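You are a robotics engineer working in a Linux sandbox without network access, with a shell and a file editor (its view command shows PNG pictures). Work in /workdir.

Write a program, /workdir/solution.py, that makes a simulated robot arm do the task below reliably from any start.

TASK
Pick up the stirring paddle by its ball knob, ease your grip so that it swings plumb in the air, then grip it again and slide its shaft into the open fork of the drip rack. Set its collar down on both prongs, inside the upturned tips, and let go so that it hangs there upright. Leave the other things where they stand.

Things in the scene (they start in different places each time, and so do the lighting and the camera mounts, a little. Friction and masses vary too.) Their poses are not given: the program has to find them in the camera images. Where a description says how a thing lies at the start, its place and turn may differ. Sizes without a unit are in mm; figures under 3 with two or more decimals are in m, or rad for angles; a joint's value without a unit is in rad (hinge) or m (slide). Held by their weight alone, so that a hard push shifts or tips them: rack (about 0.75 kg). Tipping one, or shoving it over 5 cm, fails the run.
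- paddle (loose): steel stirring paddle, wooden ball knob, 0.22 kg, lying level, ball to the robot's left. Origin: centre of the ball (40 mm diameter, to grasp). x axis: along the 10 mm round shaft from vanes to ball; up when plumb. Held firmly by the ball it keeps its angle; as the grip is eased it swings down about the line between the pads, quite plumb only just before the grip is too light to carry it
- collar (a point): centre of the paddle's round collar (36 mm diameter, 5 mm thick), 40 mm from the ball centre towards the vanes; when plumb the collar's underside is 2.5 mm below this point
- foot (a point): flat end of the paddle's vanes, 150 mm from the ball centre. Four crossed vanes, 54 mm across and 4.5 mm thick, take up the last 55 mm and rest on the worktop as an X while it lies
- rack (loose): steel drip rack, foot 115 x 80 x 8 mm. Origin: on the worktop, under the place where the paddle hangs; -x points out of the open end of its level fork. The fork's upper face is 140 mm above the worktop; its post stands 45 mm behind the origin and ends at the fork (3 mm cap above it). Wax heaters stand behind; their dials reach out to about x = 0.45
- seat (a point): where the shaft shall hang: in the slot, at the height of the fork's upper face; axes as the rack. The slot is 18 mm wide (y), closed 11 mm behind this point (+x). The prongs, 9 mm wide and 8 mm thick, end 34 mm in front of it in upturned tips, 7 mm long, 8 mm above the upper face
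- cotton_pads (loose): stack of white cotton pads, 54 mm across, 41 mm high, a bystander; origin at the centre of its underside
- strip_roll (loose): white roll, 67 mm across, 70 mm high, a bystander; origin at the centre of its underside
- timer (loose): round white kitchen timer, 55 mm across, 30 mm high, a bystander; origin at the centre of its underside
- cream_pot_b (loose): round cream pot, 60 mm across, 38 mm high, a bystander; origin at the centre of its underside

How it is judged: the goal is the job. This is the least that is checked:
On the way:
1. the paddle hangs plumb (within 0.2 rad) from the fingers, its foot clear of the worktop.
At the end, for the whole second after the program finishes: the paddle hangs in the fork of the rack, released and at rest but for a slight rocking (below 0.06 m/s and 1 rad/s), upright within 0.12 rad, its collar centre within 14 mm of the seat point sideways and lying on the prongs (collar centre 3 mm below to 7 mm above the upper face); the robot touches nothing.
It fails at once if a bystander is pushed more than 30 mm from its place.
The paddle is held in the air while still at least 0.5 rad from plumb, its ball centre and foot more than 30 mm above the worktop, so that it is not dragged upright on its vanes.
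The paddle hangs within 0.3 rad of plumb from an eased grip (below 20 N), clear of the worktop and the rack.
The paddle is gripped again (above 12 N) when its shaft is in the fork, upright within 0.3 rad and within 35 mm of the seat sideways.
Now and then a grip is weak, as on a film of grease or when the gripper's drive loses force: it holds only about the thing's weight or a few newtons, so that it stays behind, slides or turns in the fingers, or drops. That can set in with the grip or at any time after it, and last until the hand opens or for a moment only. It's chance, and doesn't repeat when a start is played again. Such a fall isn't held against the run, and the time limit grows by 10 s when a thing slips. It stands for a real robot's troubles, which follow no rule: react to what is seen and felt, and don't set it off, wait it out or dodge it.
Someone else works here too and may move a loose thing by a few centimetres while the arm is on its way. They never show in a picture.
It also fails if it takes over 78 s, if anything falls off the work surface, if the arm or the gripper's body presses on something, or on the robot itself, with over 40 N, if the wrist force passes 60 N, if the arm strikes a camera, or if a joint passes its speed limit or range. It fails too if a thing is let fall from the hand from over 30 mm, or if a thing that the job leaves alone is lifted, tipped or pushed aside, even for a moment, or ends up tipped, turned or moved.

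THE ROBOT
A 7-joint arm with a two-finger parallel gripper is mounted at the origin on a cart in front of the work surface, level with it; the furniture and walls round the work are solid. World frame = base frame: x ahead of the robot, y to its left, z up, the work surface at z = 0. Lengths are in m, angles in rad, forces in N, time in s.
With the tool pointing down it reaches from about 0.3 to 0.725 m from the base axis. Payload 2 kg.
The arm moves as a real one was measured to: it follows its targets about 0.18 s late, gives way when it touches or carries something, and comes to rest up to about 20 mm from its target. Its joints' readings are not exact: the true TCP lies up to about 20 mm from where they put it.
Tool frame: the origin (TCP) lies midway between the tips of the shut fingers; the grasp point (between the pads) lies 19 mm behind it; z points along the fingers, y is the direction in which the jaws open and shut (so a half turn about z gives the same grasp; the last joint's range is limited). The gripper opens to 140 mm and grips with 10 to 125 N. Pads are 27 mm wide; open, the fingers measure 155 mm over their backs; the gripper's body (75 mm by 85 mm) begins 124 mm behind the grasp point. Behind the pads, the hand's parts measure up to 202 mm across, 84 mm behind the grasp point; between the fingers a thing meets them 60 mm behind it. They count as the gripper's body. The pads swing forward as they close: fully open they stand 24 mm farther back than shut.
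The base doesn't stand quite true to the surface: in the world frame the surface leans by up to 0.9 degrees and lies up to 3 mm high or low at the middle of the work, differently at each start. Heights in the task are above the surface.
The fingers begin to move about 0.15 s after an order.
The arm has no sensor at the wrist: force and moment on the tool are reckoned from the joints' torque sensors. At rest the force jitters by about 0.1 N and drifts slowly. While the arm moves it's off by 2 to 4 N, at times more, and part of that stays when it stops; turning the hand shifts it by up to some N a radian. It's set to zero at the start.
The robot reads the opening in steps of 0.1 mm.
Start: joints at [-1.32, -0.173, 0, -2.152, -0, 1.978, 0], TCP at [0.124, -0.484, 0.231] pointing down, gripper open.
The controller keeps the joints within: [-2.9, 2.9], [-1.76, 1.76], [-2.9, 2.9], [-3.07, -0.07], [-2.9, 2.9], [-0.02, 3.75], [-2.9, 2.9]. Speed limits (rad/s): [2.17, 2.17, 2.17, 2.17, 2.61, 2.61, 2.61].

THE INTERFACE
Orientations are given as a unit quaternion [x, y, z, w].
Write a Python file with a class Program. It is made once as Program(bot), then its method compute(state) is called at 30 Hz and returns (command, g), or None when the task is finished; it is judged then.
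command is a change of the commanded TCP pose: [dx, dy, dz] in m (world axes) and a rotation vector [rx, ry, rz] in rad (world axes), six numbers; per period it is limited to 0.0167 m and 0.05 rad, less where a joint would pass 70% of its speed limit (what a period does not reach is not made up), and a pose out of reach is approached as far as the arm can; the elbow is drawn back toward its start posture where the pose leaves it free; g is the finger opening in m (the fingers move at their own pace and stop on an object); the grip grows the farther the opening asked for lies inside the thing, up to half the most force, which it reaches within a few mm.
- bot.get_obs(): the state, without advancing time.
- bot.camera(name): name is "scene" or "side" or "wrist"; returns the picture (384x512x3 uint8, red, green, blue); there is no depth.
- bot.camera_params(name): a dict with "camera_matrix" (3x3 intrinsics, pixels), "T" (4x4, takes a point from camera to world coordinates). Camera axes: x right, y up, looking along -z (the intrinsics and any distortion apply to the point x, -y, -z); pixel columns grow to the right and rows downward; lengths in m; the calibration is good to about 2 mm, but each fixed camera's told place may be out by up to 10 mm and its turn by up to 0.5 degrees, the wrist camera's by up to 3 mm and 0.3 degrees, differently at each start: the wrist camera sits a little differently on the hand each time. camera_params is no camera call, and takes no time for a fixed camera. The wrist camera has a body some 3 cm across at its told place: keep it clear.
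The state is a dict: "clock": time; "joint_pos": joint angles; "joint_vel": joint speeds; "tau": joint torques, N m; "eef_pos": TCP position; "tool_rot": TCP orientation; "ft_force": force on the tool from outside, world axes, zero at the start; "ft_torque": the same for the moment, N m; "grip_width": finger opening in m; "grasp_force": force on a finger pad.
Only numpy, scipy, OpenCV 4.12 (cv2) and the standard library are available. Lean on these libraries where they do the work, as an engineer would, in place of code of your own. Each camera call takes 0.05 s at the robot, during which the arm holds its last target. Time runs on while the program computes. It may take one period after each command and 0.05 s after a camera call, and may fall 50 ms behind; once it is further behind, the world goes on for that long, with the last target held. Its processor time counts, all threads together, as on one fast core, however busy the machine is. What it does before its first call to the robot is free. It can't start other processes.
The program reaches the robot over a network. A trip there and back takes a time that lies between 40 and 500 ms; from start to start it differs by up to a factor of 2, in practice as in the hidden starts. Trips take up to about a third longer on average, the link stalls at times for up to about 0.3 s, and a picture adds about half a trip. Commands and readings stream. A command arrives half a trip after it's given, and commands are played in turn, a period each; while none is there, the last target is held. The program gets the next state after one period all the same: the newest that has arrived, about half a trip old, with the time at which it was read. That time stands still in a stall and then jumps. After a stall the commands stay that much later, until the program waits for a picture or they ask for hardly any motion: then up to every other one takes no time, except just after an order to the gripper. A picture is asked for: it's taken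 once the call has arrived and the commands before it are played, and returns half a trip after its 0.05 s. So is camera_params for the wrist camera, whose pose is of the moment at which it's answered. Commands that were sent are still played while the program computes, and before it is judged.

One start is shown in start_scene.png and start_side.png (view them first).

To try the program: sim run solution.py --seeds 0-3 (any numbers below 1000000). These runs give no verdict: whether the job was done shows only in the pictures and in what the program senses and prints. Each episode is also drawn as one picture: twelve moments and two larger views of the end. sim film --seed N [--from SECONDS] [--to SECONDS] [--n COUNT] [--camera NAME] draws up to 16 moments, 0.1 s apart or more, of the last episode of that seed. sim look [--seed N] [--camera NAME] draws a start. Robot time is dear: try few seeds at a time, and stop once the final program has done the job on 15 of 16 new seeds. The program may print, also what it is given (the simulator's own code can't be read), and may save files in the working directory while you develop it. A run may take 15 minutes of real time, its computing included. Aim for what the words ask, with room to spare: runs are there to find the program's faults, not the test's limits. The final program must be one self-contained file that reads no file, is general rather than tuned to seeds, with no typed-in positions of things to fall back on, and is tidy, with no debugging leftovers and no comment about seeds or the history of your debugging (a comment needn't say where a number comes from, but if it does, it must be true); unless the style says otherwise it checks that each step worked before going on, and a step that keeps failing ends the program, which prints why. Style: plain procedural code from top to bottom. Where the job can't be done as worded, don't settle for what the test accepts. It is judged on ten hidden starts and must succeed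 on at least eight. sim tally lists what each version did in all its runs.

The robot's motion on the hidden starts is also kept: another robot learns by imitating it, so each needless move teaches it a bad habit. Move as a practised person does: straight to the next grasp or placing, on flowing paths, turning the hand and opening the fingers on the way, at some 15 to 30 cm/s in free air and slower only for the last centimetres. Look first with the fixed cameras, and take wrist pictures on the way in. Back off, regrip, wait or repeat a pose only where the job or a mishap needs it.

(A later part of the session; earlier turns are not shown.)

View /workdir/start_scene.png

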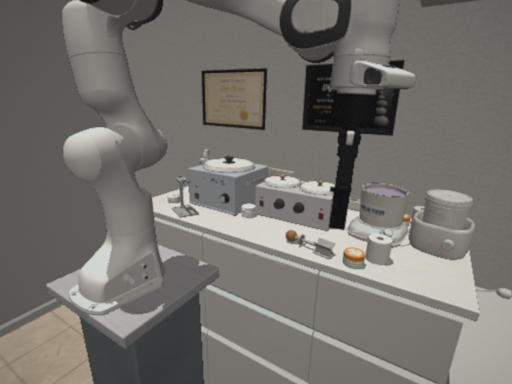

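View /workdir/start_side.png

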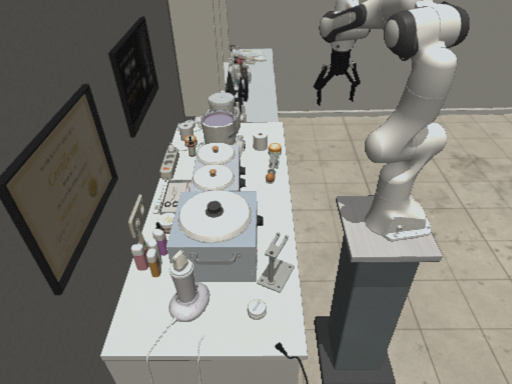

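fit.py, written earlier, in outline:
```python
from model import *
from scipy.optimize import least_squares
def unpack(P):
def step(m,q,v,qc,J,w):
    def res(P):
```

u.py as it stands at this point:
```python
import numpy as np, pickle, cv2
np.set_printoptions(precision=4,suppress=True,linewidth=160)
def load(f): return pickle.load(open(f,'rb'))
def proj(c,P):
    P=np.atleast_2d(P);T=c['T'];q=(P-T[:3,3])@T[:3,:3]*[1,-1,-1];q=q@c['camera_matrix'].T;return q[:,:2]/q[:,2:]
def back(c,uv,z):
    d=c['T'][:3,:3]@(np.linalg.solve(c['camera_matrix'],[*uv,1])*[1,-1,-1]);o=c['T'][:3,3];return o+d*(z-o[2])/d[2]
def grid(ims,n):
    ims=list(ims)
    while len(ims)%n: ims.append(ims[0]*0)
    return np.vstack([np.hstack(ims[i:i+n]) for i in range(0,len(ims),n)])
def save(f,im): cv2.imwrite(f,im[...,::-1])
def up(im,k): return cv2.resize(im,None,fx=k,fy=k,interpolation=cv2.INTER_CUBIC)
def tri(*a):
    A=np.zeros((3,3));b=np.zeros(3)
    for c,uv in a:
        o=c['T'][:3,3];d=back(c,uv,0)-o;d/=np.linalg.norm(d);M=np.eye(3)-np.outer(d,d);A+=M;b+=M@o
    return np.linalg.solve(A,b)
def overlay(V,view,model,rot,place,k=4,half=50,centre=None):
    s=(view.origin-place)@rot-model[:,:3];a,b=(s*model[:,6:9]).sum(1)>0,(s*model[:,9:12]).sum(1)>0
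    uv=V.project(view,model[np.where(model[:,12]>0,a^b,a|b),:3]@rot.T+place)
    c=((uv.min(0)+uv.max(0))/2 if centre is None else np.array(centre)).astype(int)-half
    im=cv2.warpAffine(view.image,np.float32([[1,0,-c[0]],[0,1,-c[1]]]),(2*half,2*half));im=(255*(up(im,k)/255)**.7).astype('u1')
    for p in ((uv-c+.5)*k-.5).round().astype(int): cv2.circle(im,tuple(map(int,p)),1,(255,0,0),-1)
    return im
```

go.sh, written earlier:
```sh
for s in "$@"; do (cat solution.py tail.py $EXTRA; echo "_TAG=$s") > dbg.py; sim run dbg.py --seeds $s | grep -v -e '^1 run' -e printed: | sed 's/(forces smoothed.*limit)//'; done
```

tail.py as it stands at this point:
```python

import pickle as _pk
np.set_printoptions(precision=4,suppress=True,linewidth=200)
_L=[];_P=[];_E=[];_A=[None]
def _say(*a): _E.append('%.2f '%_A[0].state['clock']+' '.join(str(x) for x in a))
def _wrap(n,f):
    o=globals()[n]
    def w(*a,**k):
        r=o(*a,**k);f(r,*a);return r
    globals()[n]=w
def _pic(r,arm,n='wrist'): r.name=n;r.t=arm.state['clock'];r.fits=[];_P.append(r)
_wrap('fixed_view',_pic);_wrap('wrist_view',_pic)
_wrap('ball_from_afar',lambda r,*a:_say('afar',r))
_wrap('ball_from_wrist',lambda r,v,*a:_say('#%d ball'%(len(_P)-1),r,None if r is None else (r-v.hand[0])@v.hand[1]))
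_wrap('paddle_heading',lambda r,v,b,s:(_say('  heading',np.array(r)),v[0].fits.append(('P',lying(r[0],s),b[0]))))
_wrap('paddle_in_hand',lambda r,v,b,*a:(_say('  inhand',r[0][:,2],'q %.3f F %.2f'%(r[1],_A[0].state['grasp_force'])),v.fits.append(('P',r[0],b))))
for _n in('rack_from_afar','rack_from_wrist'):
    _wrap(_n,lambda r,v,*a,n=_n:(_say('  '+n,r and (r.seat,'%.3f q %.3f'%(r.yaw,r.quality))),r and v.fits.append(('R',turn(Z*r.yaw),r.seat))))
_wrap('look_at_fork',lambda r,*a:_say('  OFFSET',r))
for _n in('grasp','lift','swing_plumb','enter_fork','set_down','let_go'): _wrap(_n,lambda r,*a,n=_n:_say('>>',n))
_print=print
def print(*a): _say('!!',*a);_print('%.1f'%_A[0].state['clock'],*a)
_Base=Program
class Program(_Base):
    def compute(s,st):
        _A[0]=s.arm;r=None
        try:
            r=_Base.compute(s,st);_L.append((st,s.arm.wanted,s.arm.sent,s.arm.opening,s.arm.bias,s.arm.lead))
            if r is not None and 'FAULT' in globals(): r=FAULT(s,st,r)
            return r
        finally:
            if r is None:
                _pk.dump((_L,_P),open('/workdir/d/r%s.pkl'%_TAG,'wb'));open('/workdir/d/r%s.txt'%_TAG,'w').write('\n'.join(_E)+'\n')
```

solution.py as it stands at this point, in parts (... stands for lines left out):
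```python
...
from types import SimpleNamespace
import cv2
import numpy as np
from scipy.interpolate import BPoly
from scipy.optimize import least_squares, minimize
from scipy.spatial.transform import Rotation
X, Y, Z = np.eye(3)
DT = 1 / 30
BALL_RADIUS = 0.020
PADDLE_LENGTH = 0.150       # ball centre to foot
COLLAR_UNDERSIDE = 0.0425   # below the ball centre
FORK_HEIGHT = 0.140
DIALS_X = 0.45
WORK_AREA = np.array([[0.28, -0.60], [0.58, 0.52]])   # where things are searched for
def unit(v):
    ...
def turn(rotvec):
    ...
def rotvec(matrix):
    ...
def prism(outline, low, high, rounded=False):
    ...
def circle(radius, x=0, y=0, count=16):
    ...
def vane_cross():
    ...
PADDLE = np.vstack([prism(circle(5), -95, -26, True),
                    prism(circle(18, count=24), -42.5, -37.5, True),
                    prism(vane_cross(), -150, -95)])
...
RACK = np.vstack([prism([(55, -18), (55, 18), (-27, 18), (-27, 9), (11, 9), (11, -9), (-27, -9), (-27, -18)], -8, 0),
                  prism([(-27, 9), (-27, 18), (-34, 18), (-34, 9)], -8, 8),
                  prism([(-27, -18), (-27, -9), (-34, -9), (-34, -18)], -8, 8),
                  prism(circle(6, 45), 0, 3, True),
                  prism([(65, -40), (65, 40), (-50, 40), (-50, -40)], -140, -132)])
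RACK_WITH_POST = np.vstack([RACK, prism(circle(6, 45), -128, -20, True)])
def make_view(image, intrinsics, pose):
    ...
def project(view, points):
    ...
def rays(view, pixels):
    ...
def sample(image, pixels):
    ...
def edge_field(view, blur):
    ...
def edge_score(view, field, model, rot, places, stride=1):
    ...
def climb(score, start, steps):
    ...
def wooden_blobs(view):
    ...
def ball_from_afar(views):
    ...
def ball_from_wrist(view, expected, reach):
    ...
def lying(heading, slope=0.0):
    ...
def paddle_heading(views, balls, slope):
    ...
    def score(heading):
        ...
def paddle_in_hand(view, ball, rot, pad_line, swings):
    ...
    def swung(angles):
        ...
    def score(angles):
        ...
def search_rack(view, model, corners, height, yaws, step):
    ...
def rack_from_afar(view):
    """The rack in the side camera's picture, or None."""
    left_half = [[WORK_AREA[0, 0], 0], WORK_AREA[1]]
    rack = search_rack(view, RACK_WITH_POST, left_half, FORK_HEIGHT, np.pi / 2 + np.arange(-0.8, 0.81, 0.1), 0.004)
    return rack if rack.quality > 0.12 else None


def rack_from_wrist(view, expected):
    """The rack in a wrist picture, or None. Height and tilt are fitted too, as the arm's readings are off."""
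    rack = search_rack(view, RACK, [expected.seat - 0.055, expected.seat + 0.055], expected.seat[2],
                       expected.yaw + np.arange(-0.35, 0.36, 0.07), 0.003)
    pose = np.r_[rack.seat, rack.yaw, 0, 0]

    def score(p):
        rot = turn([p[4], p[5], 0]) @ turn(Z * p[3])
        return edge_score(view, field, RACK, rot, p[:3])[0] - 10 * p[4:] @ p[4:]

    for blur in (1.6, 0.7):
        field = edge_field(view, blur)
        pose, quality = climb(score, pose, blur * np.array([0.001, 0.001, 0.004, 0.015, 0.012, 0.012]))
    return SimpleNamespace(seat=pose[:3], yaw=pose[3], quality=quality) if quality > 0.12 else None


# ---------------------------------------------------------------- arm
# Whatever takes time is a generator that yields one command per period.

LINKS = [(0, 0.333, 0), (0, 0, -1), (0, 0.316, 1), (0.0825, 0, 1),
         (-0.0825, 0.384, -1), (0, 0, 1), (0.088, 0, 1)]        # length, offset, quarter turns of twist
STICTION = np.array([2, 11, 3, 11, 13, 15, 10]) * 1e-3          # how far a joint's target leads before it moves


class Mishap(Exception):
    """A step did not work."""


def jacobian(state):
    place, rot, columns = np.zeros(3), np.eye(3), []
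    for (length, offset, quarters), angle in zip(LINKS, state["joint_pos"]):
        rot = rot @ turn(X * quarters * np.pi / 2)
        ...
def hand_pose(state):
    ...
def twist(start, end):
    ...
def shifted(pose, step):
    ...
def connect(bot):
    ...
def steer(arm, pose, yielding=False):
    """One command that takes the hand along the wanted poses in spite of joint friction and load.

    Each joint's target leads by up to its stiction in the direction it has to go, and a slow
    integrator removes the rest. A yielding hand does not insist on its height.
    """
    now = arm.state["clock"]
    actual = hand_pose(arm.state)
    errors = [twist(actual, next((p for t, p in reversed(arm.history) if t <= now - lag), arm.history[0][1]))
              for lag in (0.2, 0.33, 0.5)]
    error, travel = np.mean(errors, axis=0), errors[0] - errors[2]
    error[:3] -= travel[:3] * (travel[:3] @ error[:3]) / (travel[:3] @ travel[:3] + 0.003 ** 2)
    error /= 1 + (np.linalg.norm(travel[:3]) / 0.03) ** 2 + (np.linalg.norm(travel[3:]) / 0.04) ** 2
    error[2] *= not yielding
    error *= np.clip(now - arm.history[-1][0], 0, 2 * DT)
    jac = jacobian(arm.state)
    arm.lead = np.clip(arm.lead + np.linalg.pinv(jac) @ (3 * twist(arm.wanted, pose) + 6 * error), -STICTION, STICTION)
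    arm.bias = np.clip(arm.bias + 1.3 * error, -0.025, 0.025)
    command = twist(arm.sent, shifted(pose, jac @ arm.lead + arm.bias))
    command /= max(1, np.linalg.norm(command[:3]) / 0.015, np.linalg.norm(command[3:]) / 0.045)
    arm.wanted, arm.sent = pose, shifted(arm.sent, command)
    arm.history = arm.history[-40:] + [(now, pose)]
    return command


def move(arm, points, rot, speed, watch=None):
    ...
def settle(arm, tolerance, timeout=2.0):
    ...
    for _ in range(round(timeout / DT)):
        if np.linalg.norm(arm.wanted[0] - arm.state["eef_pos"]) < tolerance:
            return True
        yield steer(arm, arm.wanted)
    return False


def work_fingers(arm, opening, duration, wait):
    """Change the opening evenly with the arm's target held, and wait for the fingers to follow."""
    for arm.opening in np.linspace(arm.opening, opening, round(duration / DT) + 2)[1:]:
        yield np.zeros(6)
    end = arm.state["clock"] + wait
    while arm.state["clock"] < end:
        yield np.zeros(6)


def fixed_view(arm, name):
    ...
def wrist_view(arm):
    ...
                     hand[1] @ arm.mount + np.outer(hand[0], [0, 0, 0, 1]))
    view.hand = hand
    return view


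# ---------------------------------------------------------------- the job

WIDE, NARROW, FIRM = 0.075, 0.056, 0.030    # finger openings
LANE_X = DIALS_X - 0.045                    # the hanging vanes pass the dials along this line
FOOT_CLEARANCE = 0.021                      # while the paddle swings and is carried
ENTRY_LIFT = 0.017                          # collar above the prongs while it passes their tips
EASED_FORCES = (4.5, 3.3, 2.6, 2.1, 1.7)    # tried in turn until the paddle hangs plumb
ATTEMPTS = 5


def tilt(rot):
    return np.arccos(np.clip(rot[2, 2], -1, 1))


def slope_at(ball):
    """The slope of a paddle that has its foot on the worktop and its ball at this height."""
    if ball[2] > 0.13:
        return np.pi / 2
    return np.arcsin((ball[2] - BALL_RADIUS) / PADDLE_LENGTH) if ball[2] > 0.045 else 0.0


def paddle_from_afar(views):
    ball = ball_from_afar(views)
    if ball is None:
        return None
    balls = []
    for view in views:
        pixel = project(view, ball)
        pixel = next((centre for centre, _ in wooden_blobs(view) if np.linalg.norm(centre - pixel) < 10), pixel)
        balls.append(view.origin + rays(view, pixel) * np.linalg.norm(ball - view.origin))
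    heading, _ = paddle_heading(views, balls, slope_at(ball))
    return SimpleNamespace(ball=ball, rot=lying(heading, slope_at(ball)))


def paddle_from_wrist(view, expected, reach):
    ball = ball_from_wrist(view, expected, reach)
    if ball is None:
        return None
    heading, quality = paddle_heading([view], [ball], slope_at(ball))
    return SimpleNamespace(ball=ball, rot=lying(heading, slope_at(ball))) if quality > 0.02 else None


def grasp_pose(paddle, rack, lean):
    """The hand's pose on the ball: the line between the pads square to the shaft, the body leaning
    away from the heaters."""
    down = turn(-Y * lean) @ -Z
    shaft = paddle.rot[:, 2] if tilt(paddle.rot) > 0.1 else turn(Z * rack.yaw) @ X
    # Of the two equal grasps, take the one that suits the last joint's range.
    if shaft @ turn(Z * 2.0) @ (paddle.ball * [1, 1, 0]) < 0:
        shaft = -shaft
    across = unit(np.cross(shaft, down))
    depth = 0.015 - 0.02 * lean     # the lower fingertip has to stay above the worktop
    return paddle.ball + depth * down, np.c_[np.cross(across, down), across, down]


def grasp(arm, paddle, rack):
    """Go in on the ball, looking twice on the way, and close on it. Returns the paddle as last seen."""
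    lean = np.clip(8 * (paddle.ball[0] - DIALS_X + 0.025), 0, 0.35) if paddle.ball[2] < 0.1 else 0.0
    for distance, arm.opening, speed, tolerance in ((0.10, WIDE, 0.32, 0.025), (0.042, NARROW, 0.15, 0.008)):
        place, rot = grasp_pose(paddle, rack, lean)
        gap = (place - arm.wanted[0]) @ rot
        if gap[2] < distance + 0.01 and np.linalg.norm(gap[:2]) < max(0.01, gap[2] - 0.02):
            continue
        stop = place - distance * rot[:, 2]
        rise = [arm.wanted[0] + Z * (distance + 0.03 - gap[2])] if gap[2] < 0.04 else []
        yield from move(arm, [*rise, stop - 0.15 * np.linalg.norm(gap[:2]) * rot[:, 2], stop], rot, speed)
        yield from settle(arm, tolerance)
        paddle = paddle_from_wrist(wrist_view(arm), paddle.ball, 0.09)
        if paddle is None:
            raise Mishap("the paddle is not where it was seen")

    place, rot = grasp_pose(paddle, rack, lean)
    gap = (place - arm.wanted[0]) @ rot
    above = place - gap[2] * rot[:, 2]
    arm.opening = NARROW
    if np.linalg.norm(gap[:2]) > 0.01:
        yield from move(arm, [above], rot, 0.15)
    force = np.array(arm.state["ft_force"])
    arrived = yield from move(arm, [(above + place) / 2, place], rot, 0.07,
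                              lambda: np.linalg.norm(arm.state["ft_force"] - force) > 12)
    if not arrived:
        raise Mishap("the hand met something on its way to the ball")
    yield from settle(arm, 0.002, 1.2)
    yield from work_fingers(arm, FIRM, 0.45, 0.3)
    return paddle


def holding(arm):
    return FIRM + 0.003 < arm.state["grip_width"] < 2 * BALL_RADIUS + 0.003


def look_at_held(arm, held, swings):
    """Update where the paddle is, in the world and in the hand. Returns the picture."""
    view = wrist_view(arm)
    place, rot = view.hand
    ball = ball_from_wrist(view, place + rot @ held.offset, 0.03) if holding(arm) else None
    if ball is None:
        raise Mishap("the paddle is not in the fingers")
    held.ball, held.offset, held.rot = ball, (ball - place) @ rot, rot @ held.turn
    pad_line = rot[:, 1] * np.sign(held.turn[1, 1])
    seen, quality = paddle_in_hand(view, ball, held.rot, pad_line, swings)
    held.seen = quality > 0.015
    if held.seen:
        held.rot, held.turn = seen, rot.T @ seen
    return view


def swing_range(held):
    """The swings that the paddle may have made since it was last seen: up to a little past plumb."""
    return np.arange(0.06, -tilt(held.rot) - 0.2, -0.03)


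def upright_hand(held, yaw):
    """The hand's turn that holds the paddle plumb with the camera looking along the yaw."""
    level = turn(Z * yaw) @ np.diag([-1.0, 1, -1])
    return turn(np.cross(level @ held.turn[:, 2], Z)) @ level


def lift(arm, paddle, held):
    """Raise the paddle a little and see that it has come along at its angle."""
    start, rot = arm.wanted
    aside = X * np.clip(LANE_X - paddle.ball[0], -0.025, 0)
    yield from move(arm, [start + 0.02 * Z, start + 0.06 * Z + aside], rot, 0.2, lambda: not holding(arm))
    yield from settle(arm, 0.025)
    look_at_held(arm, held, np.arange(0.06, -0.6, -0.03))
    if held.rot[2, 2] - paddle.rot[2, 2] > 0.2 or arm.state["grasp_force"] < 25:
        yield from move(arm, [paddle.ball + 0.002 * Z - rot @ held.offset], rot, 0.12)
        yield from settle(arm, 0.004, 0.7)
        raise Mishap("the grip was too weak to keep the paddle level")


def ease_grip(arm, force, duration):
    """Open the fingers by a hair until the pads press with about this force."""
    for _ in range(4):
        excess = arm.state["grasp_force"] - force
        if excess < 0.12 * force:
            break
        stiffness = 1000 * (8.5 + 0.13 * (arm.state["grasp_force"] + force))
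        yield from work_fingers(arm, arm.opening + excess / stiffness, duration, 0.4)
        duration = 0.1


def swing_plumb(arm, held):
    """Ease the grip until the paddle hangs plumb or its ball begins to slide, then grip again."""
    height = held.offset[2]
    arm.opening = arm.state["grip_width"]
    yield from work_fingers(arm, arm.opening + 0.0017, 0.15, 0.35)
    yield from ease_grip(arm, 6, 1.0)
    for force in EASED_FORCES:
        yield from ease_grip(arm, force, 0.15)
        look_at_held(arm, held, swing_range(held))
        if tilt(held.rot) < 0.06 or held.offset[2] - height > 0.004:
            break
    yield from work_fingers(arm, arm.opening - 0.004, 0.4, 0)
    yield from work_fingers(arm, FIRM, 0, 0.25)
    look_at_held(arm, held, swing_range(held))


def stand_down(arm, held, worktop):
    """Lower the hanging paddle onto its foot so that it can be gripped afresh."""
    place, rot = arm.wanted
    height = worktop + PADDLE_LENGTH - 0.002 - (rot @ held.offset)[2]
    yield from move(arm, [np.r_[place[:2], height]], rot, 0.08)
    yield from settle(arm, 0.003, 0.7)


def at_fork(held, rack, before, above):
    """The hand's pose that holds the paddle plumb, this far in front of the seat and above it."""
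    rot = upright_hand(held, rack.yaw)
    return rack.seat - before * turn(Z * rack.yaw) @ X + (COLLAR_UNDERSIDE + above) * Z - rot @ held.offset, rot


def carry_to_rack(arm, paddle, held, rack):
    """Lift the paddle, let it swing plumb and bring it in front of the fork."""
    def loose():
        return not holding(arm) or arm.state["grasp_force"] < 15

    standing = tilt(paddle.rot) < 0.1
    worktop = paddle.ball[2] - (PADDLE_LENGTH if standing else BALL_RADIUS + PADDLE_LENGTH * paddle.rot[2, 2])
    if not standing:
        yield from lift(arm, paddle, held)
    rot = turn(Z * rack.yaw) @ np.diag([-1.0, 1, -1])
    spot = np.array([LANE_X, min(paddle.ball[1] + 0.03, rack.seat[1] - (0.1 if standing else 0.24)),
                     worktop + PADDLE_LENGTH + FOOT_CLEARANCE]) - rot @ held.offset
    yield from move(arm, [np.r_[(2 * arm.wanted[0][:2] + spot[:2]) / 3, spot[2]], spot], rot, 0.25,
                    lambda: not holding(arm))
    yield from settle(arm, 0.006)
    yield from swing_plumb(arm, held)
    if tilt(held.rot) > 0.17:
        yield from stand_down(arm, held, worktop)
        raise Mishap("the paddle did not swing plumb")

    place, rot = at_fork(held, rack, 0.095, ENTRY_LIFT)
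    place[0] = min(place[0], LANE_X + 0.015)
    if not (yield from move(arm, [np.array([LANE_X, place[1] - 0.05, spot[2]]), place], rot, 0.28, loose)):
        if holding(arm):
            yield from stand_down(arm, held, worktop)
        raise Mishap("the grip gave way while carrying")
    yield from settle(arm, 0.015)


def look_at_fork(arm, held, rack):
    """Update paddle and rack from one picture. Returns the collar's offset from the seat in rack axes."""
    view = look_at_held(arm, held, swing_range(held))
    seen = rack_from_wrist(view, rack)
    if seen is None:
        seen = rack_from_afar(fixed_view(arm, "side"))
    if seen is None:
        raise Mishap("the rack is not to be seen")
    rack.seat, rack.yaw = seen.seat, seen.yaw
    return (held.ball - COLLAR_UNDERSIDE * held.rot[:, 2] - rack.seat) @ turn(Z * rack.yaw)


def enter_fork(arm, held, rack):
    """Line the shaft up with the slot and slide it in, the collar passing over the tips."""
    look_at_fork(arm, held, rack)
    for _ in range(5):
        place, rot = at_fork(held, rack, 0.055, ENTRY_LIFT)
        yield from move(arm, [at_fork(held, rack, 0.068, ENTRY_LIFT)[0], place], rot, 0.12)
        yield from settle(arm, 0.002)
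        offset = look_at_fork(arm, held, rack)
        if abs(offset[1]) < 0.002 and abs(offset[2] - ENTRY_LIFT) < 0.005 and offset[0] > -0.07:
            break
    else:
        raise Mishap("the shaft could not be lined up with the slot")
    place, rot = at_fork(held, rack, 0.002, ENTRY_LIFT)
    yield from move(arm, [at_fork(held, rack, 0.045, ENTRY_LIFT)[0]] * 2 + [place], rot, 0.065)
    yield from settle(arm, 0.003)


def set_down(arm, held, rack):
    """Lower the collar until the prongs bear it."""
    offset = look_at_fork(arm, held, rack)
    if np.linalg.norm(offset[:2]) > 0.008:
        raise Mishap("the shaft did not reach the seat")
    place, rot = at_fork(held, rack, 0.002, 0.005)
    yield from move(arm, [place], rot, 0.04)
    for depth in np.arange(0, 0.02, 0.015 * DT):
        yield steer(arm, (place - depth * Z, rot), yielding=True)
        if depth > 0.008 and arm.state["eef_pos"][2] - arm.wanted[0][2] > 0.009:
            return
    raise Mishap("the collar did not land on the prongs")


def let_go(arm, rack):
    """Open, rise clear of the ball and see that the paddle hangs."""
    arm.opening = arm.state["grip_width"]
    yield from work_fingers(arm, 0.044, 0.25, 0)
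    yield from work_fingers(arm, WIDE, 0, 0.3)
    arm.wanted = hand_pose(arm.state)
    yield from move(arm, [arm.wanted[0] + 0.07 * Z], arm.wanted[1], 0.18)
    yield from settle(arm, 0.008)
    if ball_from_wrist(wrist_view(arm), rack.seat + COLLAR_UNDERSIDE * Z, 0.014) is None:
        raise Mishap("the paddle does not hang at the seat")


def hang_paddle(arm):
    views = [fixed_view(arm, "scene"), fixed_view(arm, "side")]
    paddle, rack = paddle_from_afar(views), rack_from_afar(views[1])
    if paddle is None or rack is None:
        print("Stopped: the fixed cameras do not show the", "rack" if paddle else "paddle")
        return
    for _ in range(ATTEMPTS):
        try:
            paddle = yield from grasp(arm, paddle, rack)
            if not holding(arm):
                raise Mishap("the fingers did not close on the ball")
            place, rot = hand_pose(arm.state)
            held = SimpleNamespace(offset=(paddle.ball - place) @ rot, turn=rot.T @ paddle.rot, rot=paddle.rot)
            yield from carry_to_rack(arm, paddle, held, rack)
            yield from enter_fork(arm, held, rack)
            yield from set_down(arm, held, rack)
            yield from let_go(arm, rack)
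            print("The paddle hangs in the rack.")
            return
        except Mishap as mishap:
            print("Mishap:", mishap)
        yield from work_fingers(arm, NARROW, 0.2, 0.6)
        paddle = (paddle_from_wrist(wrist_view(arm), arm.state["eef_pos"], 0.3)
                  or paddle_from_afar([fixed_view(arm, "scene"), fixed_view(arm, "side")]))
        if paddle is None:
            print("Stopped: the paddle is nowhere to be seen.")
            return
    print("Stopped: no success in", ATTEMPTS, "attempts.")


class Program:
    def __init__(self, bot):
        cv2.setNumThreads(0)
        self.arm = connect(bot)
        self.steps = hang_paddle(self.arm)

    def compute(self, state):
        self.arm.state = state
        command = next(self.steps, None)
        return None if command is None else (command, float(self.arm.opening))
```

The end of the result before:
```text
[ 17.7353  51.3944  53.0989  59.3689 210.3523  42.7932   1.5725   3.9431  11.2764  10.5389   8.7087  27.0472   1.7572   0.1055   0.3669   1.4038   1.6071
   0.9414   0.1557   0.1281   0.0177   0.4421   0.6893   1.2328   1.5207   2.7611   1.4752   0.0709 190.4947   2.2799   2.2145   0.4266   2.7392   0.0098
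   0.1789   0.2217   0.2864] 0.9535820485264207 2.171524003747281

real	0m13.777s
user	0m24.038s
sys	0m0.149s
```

```bash
cd /workdir; cat > tune.py <<'E'
import os;os.environ['OMP_NUM_THREADS']=os.environ['OPENBLAS_NUM_THREADS']='1'
from fit import *
import solution as V
from solution import X,Y,Z,DT,SimpleNamespace
V.turn=turn=lambda v:cv2.Rodrigues(np.asarray(v,float))[0];V.rotvec=lambda m:cv2.Rodrigues(m)[0].ravel()
V.hand_pose=lambda s:s['pose'];twist,shifted=V.twist,V.shifted
PF=np.load('d/P.npy')
def steer(arm,pose,yielding=False):
    G=arm.G;now=arm.state["clock"];actual=arm.state['pose']
    errors=[twist(actual,next((p for t,p in reversed(arm.history) if t<=now-lag),arm.history[0][1])) for lag in G[17:20]]
    error,travel=np.mean(errors,axis=0),errors[0]-errors[2]
    error[:3]-=travel[:3]*(travel[:3]@error[:3])/(travel[:3]@travel[:3]+G[20]**2)
    error/=1+(np.linalg.norm(travel[:3])/G[21])**2+(np.linalg.norm(travel[3:])/.04)**2
    error*=np.clip(now-arm.history[-1][0],0,2*DT);jac=arm.state['J'];inv=np.linalg.pinv(jac)
    stuck=1/(1+(arm.state['joint_vel']/G[22])**2)
    arm.lead=np.clip(arm.lead+G[14]*inv@twist(arm.wanted,pose)+G[7:14]*stuck*(inv@error),-G[:7],G[:7])
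    arm.bias=np.clip(arm.bias+np.repeat(G[15:17],3)*error,-.025,.025)
    arm.wanted=pose;arm.sent=shifted(pose,jac@arm.lead+arm.bias);arm.history=arm.history[-40:]+[(now,pose)];return 0
V.steer=steer
def episode(G,seed,vs=.05):
    g=np.random.default_rng(seed);P=PF.copy();P[21:28]+=g.normal(0,.15,7);m=unpack(P[None]);nd=g.integers(4,8);rack=seed%3>0
    hand=lambda y,l=0:turn(-Y*l)@turn(Z*y)@np.diag([-1.,1,-1]);r=hand(g.uniform(1.3,1.57));p=np.array([.405,-.15,.16]) if rack else np.array([.2,-.42,.22])
    q=np.array([-.4,-.2,0,-2.3,0,2.1,1.2])
    for i in range(5):q=ik(q,p,r,.3)
    qc=q.copy();q=q[None];v=q*0;arm=SimpleNamespace(G=G,wanted=(p,r),sent=(p,r),history=[(0,(p,r))],lead=np.zeros(7),bias=np.r_[0,0,.004*rack,0,0,0]);out={}
    def pic():
        for i in range(9): yield 0
    def script():
        pos=lambda:arm.state['eef_pos']
        if rack:
            s=np.array([g.uniform(.39,.455),g.uniform(.15,.32),.19]);A=turn(Z*g.uniform(1.23,1.65));a=s-.095*A[:,0]+g.normal(0,.008,3);a[0]=min(a[0],.42)
            yield from V.move(arm,[np.array([.405,a[1]-.05,.16]),a],r,.28);yield from V.settle(arm,.015);yield from pic()
            yield from V.move(arm,[s-.066*A[:,0],s-.052*A[:,0]],r,.08);t=arm.state['clock'];yield from V.settle(arm,.0025);out['tB']=arm.state['clock']-t;yield from pic()
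            out['B']=abs((pos()-s)@A[:,1]);E=[]
            for _ in V.move(arm,[s],r,vs): E.append((pos()-s)@A);yield 0
            for _ in range(25): E.append((pos()-s)@A);yield steer(arm,arm.wanted)
            E=np.array(E);out['lat']=abs(E[:,1]).max();out['z']=abs(E[:,2]).max();out['over']=max(E[:,0].max(),abs(E[-1,0]))
            yield from V.move(arm,[s-.022*Z],r,.025);out['down']=np.linalg.norm((pos()-s)[:2])
        else:
            b=np.array([g.uniform(.38,.47),g.uniform(-.3,-.1),.007]);rr=hand(g.uniform(1.35,1.95),np.clip(8*(b[0]-.425),0,.35));a=b-.1*rr[:,2]+g.normal(0,.009,3)
            yield from V.move(arm,[a+.05*Z,a],rr,.32);yield from V.settle(arm,.025);yield from pic()
            yield from V.move(arm,[b-.042*rr[:,2]],rr,.15);yield from V.settle(arm,.008);yield from pic()
            yield from V.move(arm,[b],rr,.07);t=arm.state['clock'];yield from V.settle(arm,.002,1.2);out['tG']=arm.state['clock']-t;yield from pic();yield from pic();out['G']=np.linalg.norm(pos()-b)
    gen=script();Q=[qc]*nd;t=0
    while True:
        a,b,J=fk(q[0]);arm.state=dict(clock=t,pose=(a,b),eef_pos=a,J=J,joint_vel=v[0]+g.normal(0,.003,7))
        if next(gen,None) is None: return out
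        qc=ik(qc,*arm.sent,.027);Q.append(qc);c=Q.pop(0)
        for i in range(4): q,v=step(m,q,v,c,J,rack)
        t+=DT
W=dict(tB=.7,B=600,lat=1500,z=300,over=400,down=400,tG=.7,G=700)
def ev(a,show=False,vs=.05):
    x,seeds=a;o=[episode(np.exp(x),s,vs) for s in seeds];S={k:np.array([e[k] for e in o if k in e]) for k in W}
    if show: print({k:(round(float(v.mean()),4),round(float(v.max()),4)) for k,v in S.items()})
    return sum(W[k]*np.sqrt((S[k]**2).mean()) for k in W)
if __name__=='__main__':
    from multiprocessing import Pool
    old=np.log([.002,.011,.003,.011,.013,.015,.01,6,6,6,6,6,6,6,3,1.3,1.3,.2,.33,.5,.003,.03,10]);ev((old,range(36)),1)
    x=x0=np.log([.004,.009,.004,.012,.012,.02,.01,2,5,2,5,4,5,3,3,1.,1.,.22,.36,.58,.003,.03,.015]);ev((x,range(36)),1)
    g=np.random.default_rng(0);sg=np.full(len(x),.35);sg[17:20]=.12
    with Pool(4) as pool:
        for it in range(22):
            N=g.normal(size=(14,len(x)));C=x+np.r_[N,-N]*sg;c=np.array(pool.map(ev,[(k,range(100+it*12,112+it*12)) for k in C]))+.03*((C-x0)**2).sum(1);x=C[c.argsort()[:8]].mean(0);sg*=.965
    print(np.exp(x));np.save('d/G.npy',x)
    for vs in(.035,.05,.07):ev((x,range(36)),1,vs)
E
time python3 tune.py
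```

```text
{'tB': (0.4681, 1.4667), 'B': (0.0013, 0.0031), 'lat': (0.0025, 0.0044), 'z': (0.0035, 0.0054), 'over': (0.001, 0.0027), 'down': (0.0026, 0.0057), 'tG': (0.6806, 1.2), 'G': (0.0021, 0.003)}
{'tB': (0.7444, 1.3333), 'B': (0.001, 0.0026), 'lat': (0.0022, 0.0038), 'z': (0.0042, 0.0071), 'over': (0.0015, 0.0037), 'down': (0.0027, 0.0051), 'tG': (0.7417, 1.2), 'G': (0.003, 0.0079)}
[0.0038 0.0054 0.0028 0.0069 0.0042 0.0148 0.0101 1.9754 3.1718 2.4849 4.0222 5.1507 3.8691 4.6221 3.6069 1.4161 0.9147 0.1962 0.3727 0.4995 0.0014 0.0347
 0.0204]
{'tB': (0.35, 1.2), 'B': (0.0007, 0.0019), 'lat': (0.0012, 0.0024), 'z': (0.0027, 0.0045), 'over': (0.0005, 0.0014), 'down': (0.0009, 0.0041), 'tG': (0.7139, 1.2), 'G': (0.0016, 0.0036)}
{'tB': (0.35, 1.2), 'B': (0.0007, 0.0019), 'lat': (0.0014, 0.0026), 'z': (0.0032, 0.0047), 'over': (0.0004, 0.0014), 'down': (0.0009, 0.004), 'tG': (0.7139, 1.2), 'G': (0.0016, 0.0036)}
{'tB': (0.35, 1.2), 'B': (0.0007, 0.0019), 'lat': (0.0017, 0.0032), 'z': (0.0041, 0.0059), 'over': (0.0005, 0.0013), 'down': (0.001, 0.0036), 'tG': (0.7139, 1.2), 'G': (0.0016, 0.0036)}

real	4m21.928s
user	14m22.975s
sys	0m0.207s
```

```bash
cd /workdir; python3 - <<'E'
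s=open('solution.py').read()
def rep(a,b):
    global s
    assert s.count(a)==1,a
    s=s.replace(a,b)
rep("np.array([2, 11, 3, 11, 13, 15, 10]) * 1e-3          # how far a joint's target leads before it moves",
"""np.array([3.8, 5.5, 2.8, 7, 4.2, 15, 10]) * 1e-3     # most that a joint's target leads to overcome friction
LEAD_GAIN = np.array([2, 3.2, 2.4, 4, 5, 4, 4.5])               # per second""")
rep('''    """A step did not work."""
''','''    """A step did not work; the hand may open and try again."""


class Failure(Exception):
    """The job cannot go on."""
''')
rep("(0.2, 0.33, 0.5)","(0.2, 0.37, 0.5)");rep("0.003 ** 2","0.0015 ** 2");rep("travel[:3]) / 0.03)","travel[:3]) / 0.035)")
rep('''    arm.lead = np.clip(arm.lead + np.linalg.pinv(jac) @ (3 * twist(arm.wanted, pose) + 6 * error), -STICTION, STICTION)
    arm.bias = np.clip(arm.bias + 1.3 * error, -0.025, 0.025)
''','''    inverse = np.linalg.pinv(jac)
    stuck = 1 / (1 + (np.array(arm.state["joint_vel"]) / 0.02) ** 2)
    arm.lead = np.clip(arm.lead + 3.5 * inverse @ twist(arm.wanted, pose) + LEAD_GAIN * stuck * (inverse @ error),
                       -STICTION, STICTION)
    arm.bias = np.clip(arm.bias + np.repeat([1.4, 0.9], 3) * error, -0.025, 0.025)
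''')
rep('''    end = arm.state["clock"] + wait
    while arm.state["clock"] < end:
        yield np.zeros(6)
''','''    for _ in range(round(wait / DT)):
        if done and done():
            return
        yield np.zeros(6)
''')
rep("def work_fingers(arm, opening, duration, wait):","def work_fingers(arm, opening, duration, wait, done=None):")
s=s[:s.index("WIDE, NARROW, FIRM")]+'''WIDE, NARROW, FIRM = 0.075, 0.056, 0.030    # finger openings
LANE_X = DIALS_X - 0.045                    # the hanging vanes pass the dials along this line
FOOT_CLEARANCE = 0.021                      # while the paddle swings and is carried
ENTRY_LIFT = 0.018                          # collar above the prongs while it passes their tips
SEAT_MARGIN = 0.002                         # midway between the tips and the closed end of the slot
EASED_FORCES = (5.5, 3.4, 2.7, 2.2, 1.9, 1.7)   # tried in turn until the paddle hangs plumb
ATTEMPTS = 5


def tilt(rot):
    return np.arccos(np.clip(rot[2, 2], -1, 1))


def slope_at(ball):
    """The slope of a paddle that has its foot on the worktop and its ball at this height."""
    if ball[2] > 0.13:
        return np.pi / 2
    return np.arcsin((ball[2] - BALL_RADIUS) / PADDLE_LENGTH) if ball[2] > 0.045 else 0.0


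def on_rack(ball, rack):
    return np.linalg.norm((ball - rack.seat)[:2]) < 0.045 and ball[2] - rack.seat[2] > 0.025


def paddle_from_afar(views):
    ball = ball_from_afar(views)
    if ball is None:
        return None
    balls = []
    for view in views:
        pixel = project(view, ball)
        pixel = next((centre for centre, _ in wooden_blobs(view) if np.linalg.norm(centre - pixel) < 10), pixel)
        balls.append(view.origin + rays(view, pixel) * np.linalg.norm(ball - view.origin))
    heading, _ = paddle_heading(views, balls, slope_at(ball))
    return SimpleNamespace(ball=ball, rot=lying(heading, slope_at(ball)))


def paddle_from_wrist(view, rack, expected, reach):
    ball = ball_from_wrist(view, expected, reach)
    if ball is None:
        return None
    if on_rack(ball, rack):
        return SimpleNamespace(ball=ball, rot=np.eye(3))
    heading, quality = paddle_heading([view], [ball], slope_at(ball))
    return SimpleNamespace(ball=ball, rot=lying(heading, slope_at(ball))) if quality > 0.02 else None


def grasp_pose(paddle, lean):
    """The hand's pose on the ball: the line between the pads square to the shaft, the body leaning
    away from the heaters, the camera as far towards the rack as the last joint allows."""
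    down = turn(-Y * lean) @ -Z
    outward = unit(paddle.ball * [1, 1, 0])
    axes = paddle.rot.T[2:] if tilt(paddle.rot) > 0.1 else paddle.rot.T[:2]
    ahead = max([*axes, *-axes], key=lambda axis: axis @ Y - 2 * (axis @ outward > np.cos(0.45)))
    across = unit(np.cross(ahead, down))
    depth = 0.015 - 0.02 * abs(across[2])     # the lower fingertip has to stay above the worktop
    return paddle.ball + depth * down, np.c_[np.cross(across, down), across, down]


def holding(arm):
    return FIRM + 0.003 < arm.state["grip_width"] < 2 * BALL_RADIUS + 0.003


def gripping(arm):
    return holding(arm) and arm.state["grasp_force"] > 30


def grasp(arm, paddle, rack):
    """Go in on the ball, looking twice on the way, and close on it. Returns the paddle as last seen."""
    lean = np.clip(8 * (paddle.ball[0] - DIALS_X + 0.025), 0, 0.35) if paddle.ball[2] < 0.1 else 0.0
    for distance, opening, speed, tolerance in ((0.10, WIDE, 0.32, 0.025), (0.042, NARROW, 0.15, 0.008)):
        place, rot = grasp_pose(paddle, lean)
        gap = (place - arm.wanted[0]) @ rot
        aside = np.linalg.norm(gap[:2])
        if gap[2] < distance + 0.01 and aside < max(0.01, gap[2] - 0.03):
            continue
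        stop = place - distance * rot[:, 2]
        rise = [arm.wanted[0] + Z * (distance - gap[2])] if gap[2] < 0.04 else []
        arm.opening = opening
        yield from move(arm, [*rise, stop - 0.15 * aside * rot[:, 2], stop], rot, speed)
        yield from settle(arm, tolerance)
        paddle = paddle_from_wrist(wrist_view(arm), rack, paddle.ball, 0.09)
        if paddle is None:
            raise Mishap("the paddle is not where it was seen")

    place, rot = grasp_pose(paddle, lean)
    gap = (place - arm.wanted[0]) @ rot
    above = place - gap[2] * rot[:, 2]
    arm.opening = NARROW
    if np.linalg.norm(gap[:2]) > 0.01:
        yield from move(arm, [above], rot, 0.15)
    force = np.array(arm.state["ft_force"])
    arrived = yield from move(arm, [(above + place) / 2, place], rot, 0.07,
                              lambda: np.linalg.norm(arm.state["ft_force"] - force) > 12)
    if not arrived:
        raise Mishap("the hand met something on its way to the ball")
    yield from settle(arm, 0.0025, 1.2)
    yield from work_fingers(arm, FIRM, 0.45, 1.0, lambda: gripping(arm))
    if not gripping(arm):
        raise Mishap("the fingers have no firm grip on the ball")
    return paddle


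def look_at_held(arm, held):
    """Update where the ball is, in the world and in the hand. Returns the picture."""
    view = wrist_view(arm)
    place, rot = view.hand
    ball = ball_from_wrist(view, place + rot @ held.offset, 0.025) if holding(arm) else None
    if ball is None:
        raise Mishap("the paddle is not in the fingers")
    held.ball, held.offset, held.rot = ball, (ball - place) @ rot, rot @ held.turn
    return view


def look_at_swing(arm, held):
    """Update how the paddle is turned too. Returns the angle it still has to swing to hang plumb."""
    view = look_at_held(arm, held)
    pad_line = view.hand[1][:, 1]
    left = np.arctan2(np.cross(held.rot[:, 2], Z) @ pad_line, held.rot[2, 2])
    swings = np.arange(min(left, 0) - 0.09, max(left, 0) + 0.1, 0.03)
    seen, quality = paddle_in_hand(view, held.ball, held.rot, pad_line, swings)
    if quality > 0.015:     # otherwise the ball hides the vanes
        held.rot, held.turn = seen, view.hand[1].T @ seen
    return abs(np.arctan2(np.cross(held.rot[:, 2], Z) @ pad_line, held.rot[2, 2]))


def upright_hand(paddle_turn):
    """The hand's turn that holds the paddle plumb, its vanes at their narrowest beside the heaters."""
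    return min((turn(Z * k * np.pi / 2) @ paddle_turn.T for k in range(4)), key=lambda rot: rot[1, 0])


def lift(arm, paddle, held):
    """Raise the paddle a little and see that it has come along at its angle. If not, put it back."""
    start, rot = arm.wanted
    aside = X * np.clip(LANE_X - paddle.ball[0], -0.025, 0)
    yield from move(arm, [start + 0.02 * Z, start + 0.06 * Z + aside], rot, 0.2, lambda: not holding(arm))
    yield from settle(arm, 0.025)
    look_at_swing(arm, held)
    if held.rot[2, 2] - paddle.rot[2, 2] > 0.2 or not gripping(arm):
        yield from move(arm, [paddle.ball + 0.002 * Z - rot @ held.offset], rot, 0.12)
        yield from settle(arm, 0.004, 0.7)
        raise Mishap("the grip was too weak to keep the paddle level")


def swing_plumb(arm, held):
    """Ease the grip step by step until the paddle hangs plumb or its ball begins to slide, then grip again.

    A picture returns only after the orders before it are played, so the force read after it is fresh.
    """
    height = held.offset[2]
    arm.opening = arm.state["grip_width"] + 0.0013
    force = arm.state["grasp_force"] - 24
    for eased in EASED_FORCES:
        stiffness = 1000 * (9 + 0.15 * (force + eased))     # of the pads on the ball, N/m
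        step = max(force - eased, 0) / stiffness
        yield from work_fingers(arm, arm.opening + step, step / 0.002, 0.2)
        left = look_at_swing(arm, held)
        force = arm.state["grasp_force"]
        if (left < 0.05 and force < 15) or held.offset[2] - height > 0.004:
            break
    yield from work_fingers(arm, arm.opening - 0.004, 0.4, 0)
    yield from work_fingers(arm, FIRM, 0, 0.15)
    look_at_swing(arm, held)


def stand_down(arm, held, worktop):
    """Lower the hanging paddle onto its foot so that it can be gripped afresh."""
    if holding(arm):
        place, rot = arm.wanted
        height = worktop + PADDLE_LENGTH - 0.002 - (rot @ held.offset)[2]
        yield from move(arm, [np.r_[place[:2], height]], rot, 0.08)
        yield from settle(arm, 0.003, 0.7)


def at_fork(held, rack, before, above):
    """The hand's place that holds the plumb paddle's collar this far in front of the seat and above it."""
    ball = rack.seat - before * turn(Z * rack.yaw) @ X + (COLLAR_UNDERSIDE + above) * Z
    return ball - upright_hand(held.turn) @ held.offset


def carry_to_rack(arm, paddle, held, rack):
    """Lift the paddle, let it swing plumb and bring it in front of the fork."""
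    standing = tilt(paddle.rot) < 0.1
    worktop = paddle.ball[2] - (PADDLE_LENGTH if standing else BALL_RADIUS + PADDLE_LENGTH * paddle.rot[2, 2])
    if not standing:
        yield from lift(arm, paddle, held)
    rot = upright_hand(Rotation.align_vectors([-Z], [held.turn[:, 2]])[0].as_matrix() @ held.turn)
    spot = np.array([LANE_X, min(paddle.ball[1] + 0.03, rack.seat[1] - (0.1 if standing else 0.24)),
                     worktop + PADDLE_LENGTH + FOOT_CLEARANCE]) - rot @ held.offset
    yield from move(arm, [np.r_[(2 * arm.wanted[0][:2] + spot[:2]) / 3, spot[2]], spot], rot, 0.25,
                    lambda: not holding(arm))
    yield from settle(arm, 0.006)
    if not gripping(arm):
        yield from stand_down(arm, held, worktop)
        raise Mishap("the grip gave way while lifting")
    yield from swing_plumb(arm, held)
    if tilt(held.rot) > 0.17 or held.offset[2] > -0.002 or not gripping(arm):
        yield from stand_down(arm, held, worktop)
        raise Mishap("the paddle is not plumb in a firm grip after its swing")

    place = at_fork(held, rack, 0.095, ENTRY_LIFT)
    place[0] = min(place[0], LANE_X + 0.015)
    if not (yield from move(arm, [np.array([LANE_X, max(place[1] - 0.05, spot[1]), spot[2]]), place],
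                            upright_hand(held.turn), 0.28, lambda: not gripping(arm))):
        yield from stand_down(arm, held, worktop)
        raise Mishap("the grip gave way while carrying")
    yield from settle(arm, 0.015)


def collar_offset(held, rack):
    """From the seat to the collar's underside, in the rack's axes."""
    return (held.ball - COLLAR_UNDERSIDE * held.rot[:, 2] - rack.seat) @ turn(Z * rack.yaw)


def enter_fork(arm, held, rack):
    """Line the shaft up with the slot and slide it in, the collar passing over the tips.

    Ball and fork are measured in the same picture, so the errors of arm and camera mount cancel.
    """
    rot = upright_hand(held.turn)
    for _ in range(7):
        close_up = rack_from_wrist(look_at_held(arm, held), rack)
        seen = close_up or rack_from_afar(fixed_view(arm, "side"))
        if seen is None:
            raise Failure("the rack is no longer to be seen")
        rack.seat, rack.yaw = seen.seat, seen.yaw
        ahead, aside, above = collar_offset(held, rack)
        if close_up and ahead > -0.066 and abs(aside) < 0.002 and abs(above - ENTRY_LIFT) < 0.005:
            break
        mouth = 0.052 if close_up else 0.085
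        yield from move(arm, [at_fork(held, rack, mouth + np.clip((-ahead - mouth) / 3, 0, 0.02), ENTRY_LIFT),
                              at_fork(held, rack, mouth, ENTRY_LIFT)], rot, 0.09)
        yield from settle(arm, 0.0025 if abs(ahead + mouth) > 0.01 else 0.0015, 1.2)
    else:
        raise Failure("the shaft could not be lined up with the slot")
    yield from move(arm, [at_fork(held, rack, 0.04, ENTRY_LIFT), at_fork(held, rack, SEAT_MARGIN, ENTRY_LIFT)],
                    rot, 0.05, lambda: not holding(arm))


def set_down(arm, held, rack):
    """Lower the collar until the prongs are felt to bear it."""
    yield from settle(arm, 0.004)
    look_at_held(arm, held)
    if np.linalg.norm(collar_offset(held, rack)[:2]) > 0.012:
        raise Failure("the shaft did not reach the seat")
    start, rot = arm.wanted
    end = at_fork(held, rack, SEAT_MARGIN, 0)
    loads = [arm.state["ft_force"][2]]
    height = start[2] - end[2]
    while height > -0.022:
        height -= DT * np.clip(2 * height, 0.014, 0.028)
        place = np.r_[0.85 * arm.wanted[0][:2] + 0.15 * end[:2], end[2] + height]
        yield steer(arm, (place, rot), yielding=True)
        if arm.state["eef_pos"][2] - end[2] > 0.007:
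            loads.append(arm.state["ft_force"][2])
        elif not gripping(arm):
            raise Mishap("the grip gave way in the fork")
        elif arm.state["ft_force"][2] - np.median(loads[-10:]) > 3.5:
            return
    raise Failure("the collar did not land on the prongs")


def let_go(arm, rack):
    """Open, rise clear of the ball and see that the paddle hangs."""
    arm.opening = arm.state["grip_width"]
    yield from work_fingers(arm, 0.044, 0.2, 0)
    yield from work_fingers(arm, WIDE, 0, 1.0, lambda: arm.state["grip_width"] > 0.043)
    yield from move(arm, [arm.wanted[0] + 0.07 * Z], arm.wanted[1], 0.18)
    yield from settle(arm, 0.012)
    ball = ball_from_wrist(wrist_view(arm), rack.seat + COLLAR_UNDERSIDE * Z, 0.016)
    if ball is None or np.linalg.norm((ball - rack.seat)[:2]) > 0.012:
        raise Mishap("the paddle does not hang at the seat")


def attempt(arm, paddle, rack):
    paddle = yield from grasp(arm, paddle, rack)
    place, rot = hand_pose(arm.state)
    held = SimpleNamespace(offset=(paddle.ball - place) @ rot, turn=rot.T @ paddle.rot)
    if on_rack(paddle.ball, rack):
        yield from move(arm, [place + 0.012 * Z, at_fork(held, rack, SEAT_MARGIN, ENTRY_LIFT)], rot, 0.04)
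    else:
        yield from carry_to_rack(arm, paddle, held, rack)
        yield from enter_fork(arm, held, rack)
    yield from set_down(arm, held, rack)
    yield from let_go(arm, rack)


def hang_paddle(arm):
    views = [fixed_view(arm, "scene"), fixed_view(arm, "side")]
    paddle, rack = paddle_from_afar(views), rack_from_afar(views[1])
    if rack is None:
        raise Failure("the rack is not to be seen")
    for _ in range(ATTEMPTS):
        if paddle is None:
            raise Failure("the paddle is not to be seen")
        try:
            yield from attempt(arm, paddle, rack)
            print("The paddle hangs in the rack.")
            return
        except Mishap as mishap:
            print("Mishap:", mishap)
        yield from work_fingers(arm, NARROW, 0.2, 0.6)
        paddle = (paddle_from_wrist(wrist_view(arm), rack, arm.state["eef_pos"], 0.3)
                  or paddle_from_afar([fixed_view(arm, "scene"), fixed_view(arm, "side")]))
    raise Failure(f"no success in {ATTEMPTS} attempts")


class Program:
    def __init__(self, bot):
        cv2.setNumThreads(0)
        self.arm = connect(bot)
        self.steps = hang_paddle(self.arm)

    def compute(self, state):
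        self.arm.state = state
        try:
            return next(self.steps), float(self.arm.opening)
        except Failure as failure:
            print("Stopped:", failure)
        except StopIteration:
            pass
        return None
'''
open('solution.py','w').write(s)
E
sed -i "s/_wrap('look_at_fork'/_wrap('collar_offset'/" tail.py
cat > st.py <<'E'
from u import *
import sys,solution as V
for n in sys.argv[1:]:
    L,P=load('d/r%s.pkl'%n);T=open('d/r%s.txt'%n).read().split('\n')
    try:
        v=[p for p in P if p.name=='wrist' and any(f[0]=='R' for f in p.fits)][-1];_,A,seat=[f for f in v.fits if f[0]=='R'][0]
        off=(V.ball_from_wrist(v,v.hand[0],.04)-v.hand[0])@v.hand[1];tl=float([l for l in T if 'let_go' in l][-1].split()[0])
        S=[l[0] for l in L if v.t<l[0]['clock']<=tl];E=np.array([(V.hand_pose(s)[0]+V.hand_pose(s)[1]@(off+v.hand[1].T@[0,0,-.0425])-seat)@A for s in S])*1e3;k=E[:,0]>-39
        F=np.array([s['ft_force'] for s in S]);ih=[l.split() for l in T if 'inhand' in l];eas=min(ih,key=lambda w:float(w[-1]))
        b=V.ball_from_wrist(P[-1],seat+[0,0,.04],.05);Fz=max(l[0]['ft_force'][2] for l in L if l[0]['clock']>tl)-F[0,2]
        print(n,'lat %.1f minz %.1f'%(abs(E[k,1]).max(),E[E[:,0]<-9,2].min()),'land',E[-1].round(1),'Fz %.1f'%Fz,'end',((b-seat-[0,0,.0425])@A*1e3).round(1),'off',(off*1e3).round(1),'rackq',min(l.split()[-1][:5] for l in T if 'rack_from_wrist' in l),'eased',' '.join(eas[2:]),'pics',len(P))
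    except Exception as e: print(n,'?',e)
E
bash go.sh 0 7 9 11 12 13; python3 st.py 0 7 9 11 12 13
```

```text
seed 0: ran (24.31 s, 0.74 s of it while the program computed)
  peaks : {'wrist_N': 4.31, 'joint_speed': 0.49}
    22.9 The paddle hangs in the rack.
seed 0 drawn, picture: /workdir/pics/film_17_0.png
seed 7: ran (25.22 s, 0.92 s of it while the program computed)
  peaks : {'wrist_N': 5.12, 'joint_speed': 0.51}
    23.9 The paddle hangs in the rack.
seed 7 drawn, picture: /workdir/pics/film_18_7.png
seed 9: ran (34.83 s, 0.85 s of it while the program computed)
  peaks : {'wrist_N': 18.76, 'joint_speed': 0.61}; upsets: ['paddle was moved 22 mm at 2.2 s']
    3.9 Mishap: the paddle is not where it was seen
    11.0 Mishap: the grip was too weak to keep the paddle level
    13.2 Mishap: the paddle is not where it was seen
    33.4 The paddle hangs in the rack.
seed 9 drawn, picture: /workdir/pics/film_19_9.png
seed 11: ran (22.6 s, 0.9 s of it while the program computed)
  peaks : {'wrist_N': 5.65, 'joint_speed': 0.39}
    21.3 The paddle hangs in the rack.
seed 11 drawn, picture: /workdir/pics/film_20_11.png
seed 12: ran (21.15 s, 0.78 s of it while the program computed)
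  peaks : {'wrist_N': 5.78, 'joint_speed': 0.28}
    19.8 The paddle hangs in the rack.
seed 12 drawn, picture: /workdir/pics/film_21_12.png
seed 13: ran (22.17 s, 0.76 s of it while the program computed)
  peaks : {'wrist_N': 5.34, 'joint_speed': 0.28}; upsets: ['paddle was moved 32 mm at 2.2 s']
    20.8 The paddle hangs in the rack.
seed 13 drawn, picture: /workdir/pics/film_22_13.png
0 lat 3.5 minz 17.1 land [-0.8 -0.7 -1.5] Fz 7.3 end [-1.6 -3.8 -3.5] off [-2.6 -0.1 -3.8] rackq 0.446 eased [0.0137 0.0342 0.9993] q 0.111 F 2.05 pics 16
7 lat 2.8 minz 16.6 land [ 0.9 -2.8  1. ] Fz 8.1 end [-0.1 -3.2  3.9] off [-4.6  1.4 -6.4] rackq 0.411 eased [-0.0023 0.0502 0.9987] q 0.119 F 2.39 pics 14
9 lat 2.9 minz 17.2 land [ 0.6 -2.9  1. ] Fz 8.1 end [-1.1 -4.1  1.8] off [-3.6 -0.8 -8.5] rackq 0.434 eased [0.0374 0.049 0.9981] q 0.139 F 1.78 pics 26
11 lat 5.1 minz 16.5 land [-1.3  0.6 -0. ] Fz 7.1 end [-0.8 -3.4 -0.6] off [  0.3  -0.8 -16.1] rackq 0.412 eased [0.0442 0.066 0.9968] q 0.157 F 2.40 pics 14
12 lat 1.2 minz 18.1 land [-2.4  0.7  0.5] Fz 4.9 end [-1.5 -1.3  1. ] off [ -1.5   0.7 -15.3] rackq 0.438 eased [-0.0145 0.026 0.9996] q 0.166 F 2.30 pics 14
13 lat 4.2 minz 17.5 land [ 1.7 -1.8 -1.3] Fz 11.7 end [ 2.7 -3.9 -2. ] off [ -0.6  -1.4 -15.5] rackq 0.369 eased [0.0044 0.0285 0.9996] q 0.125 F 3.47 pics 11
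```

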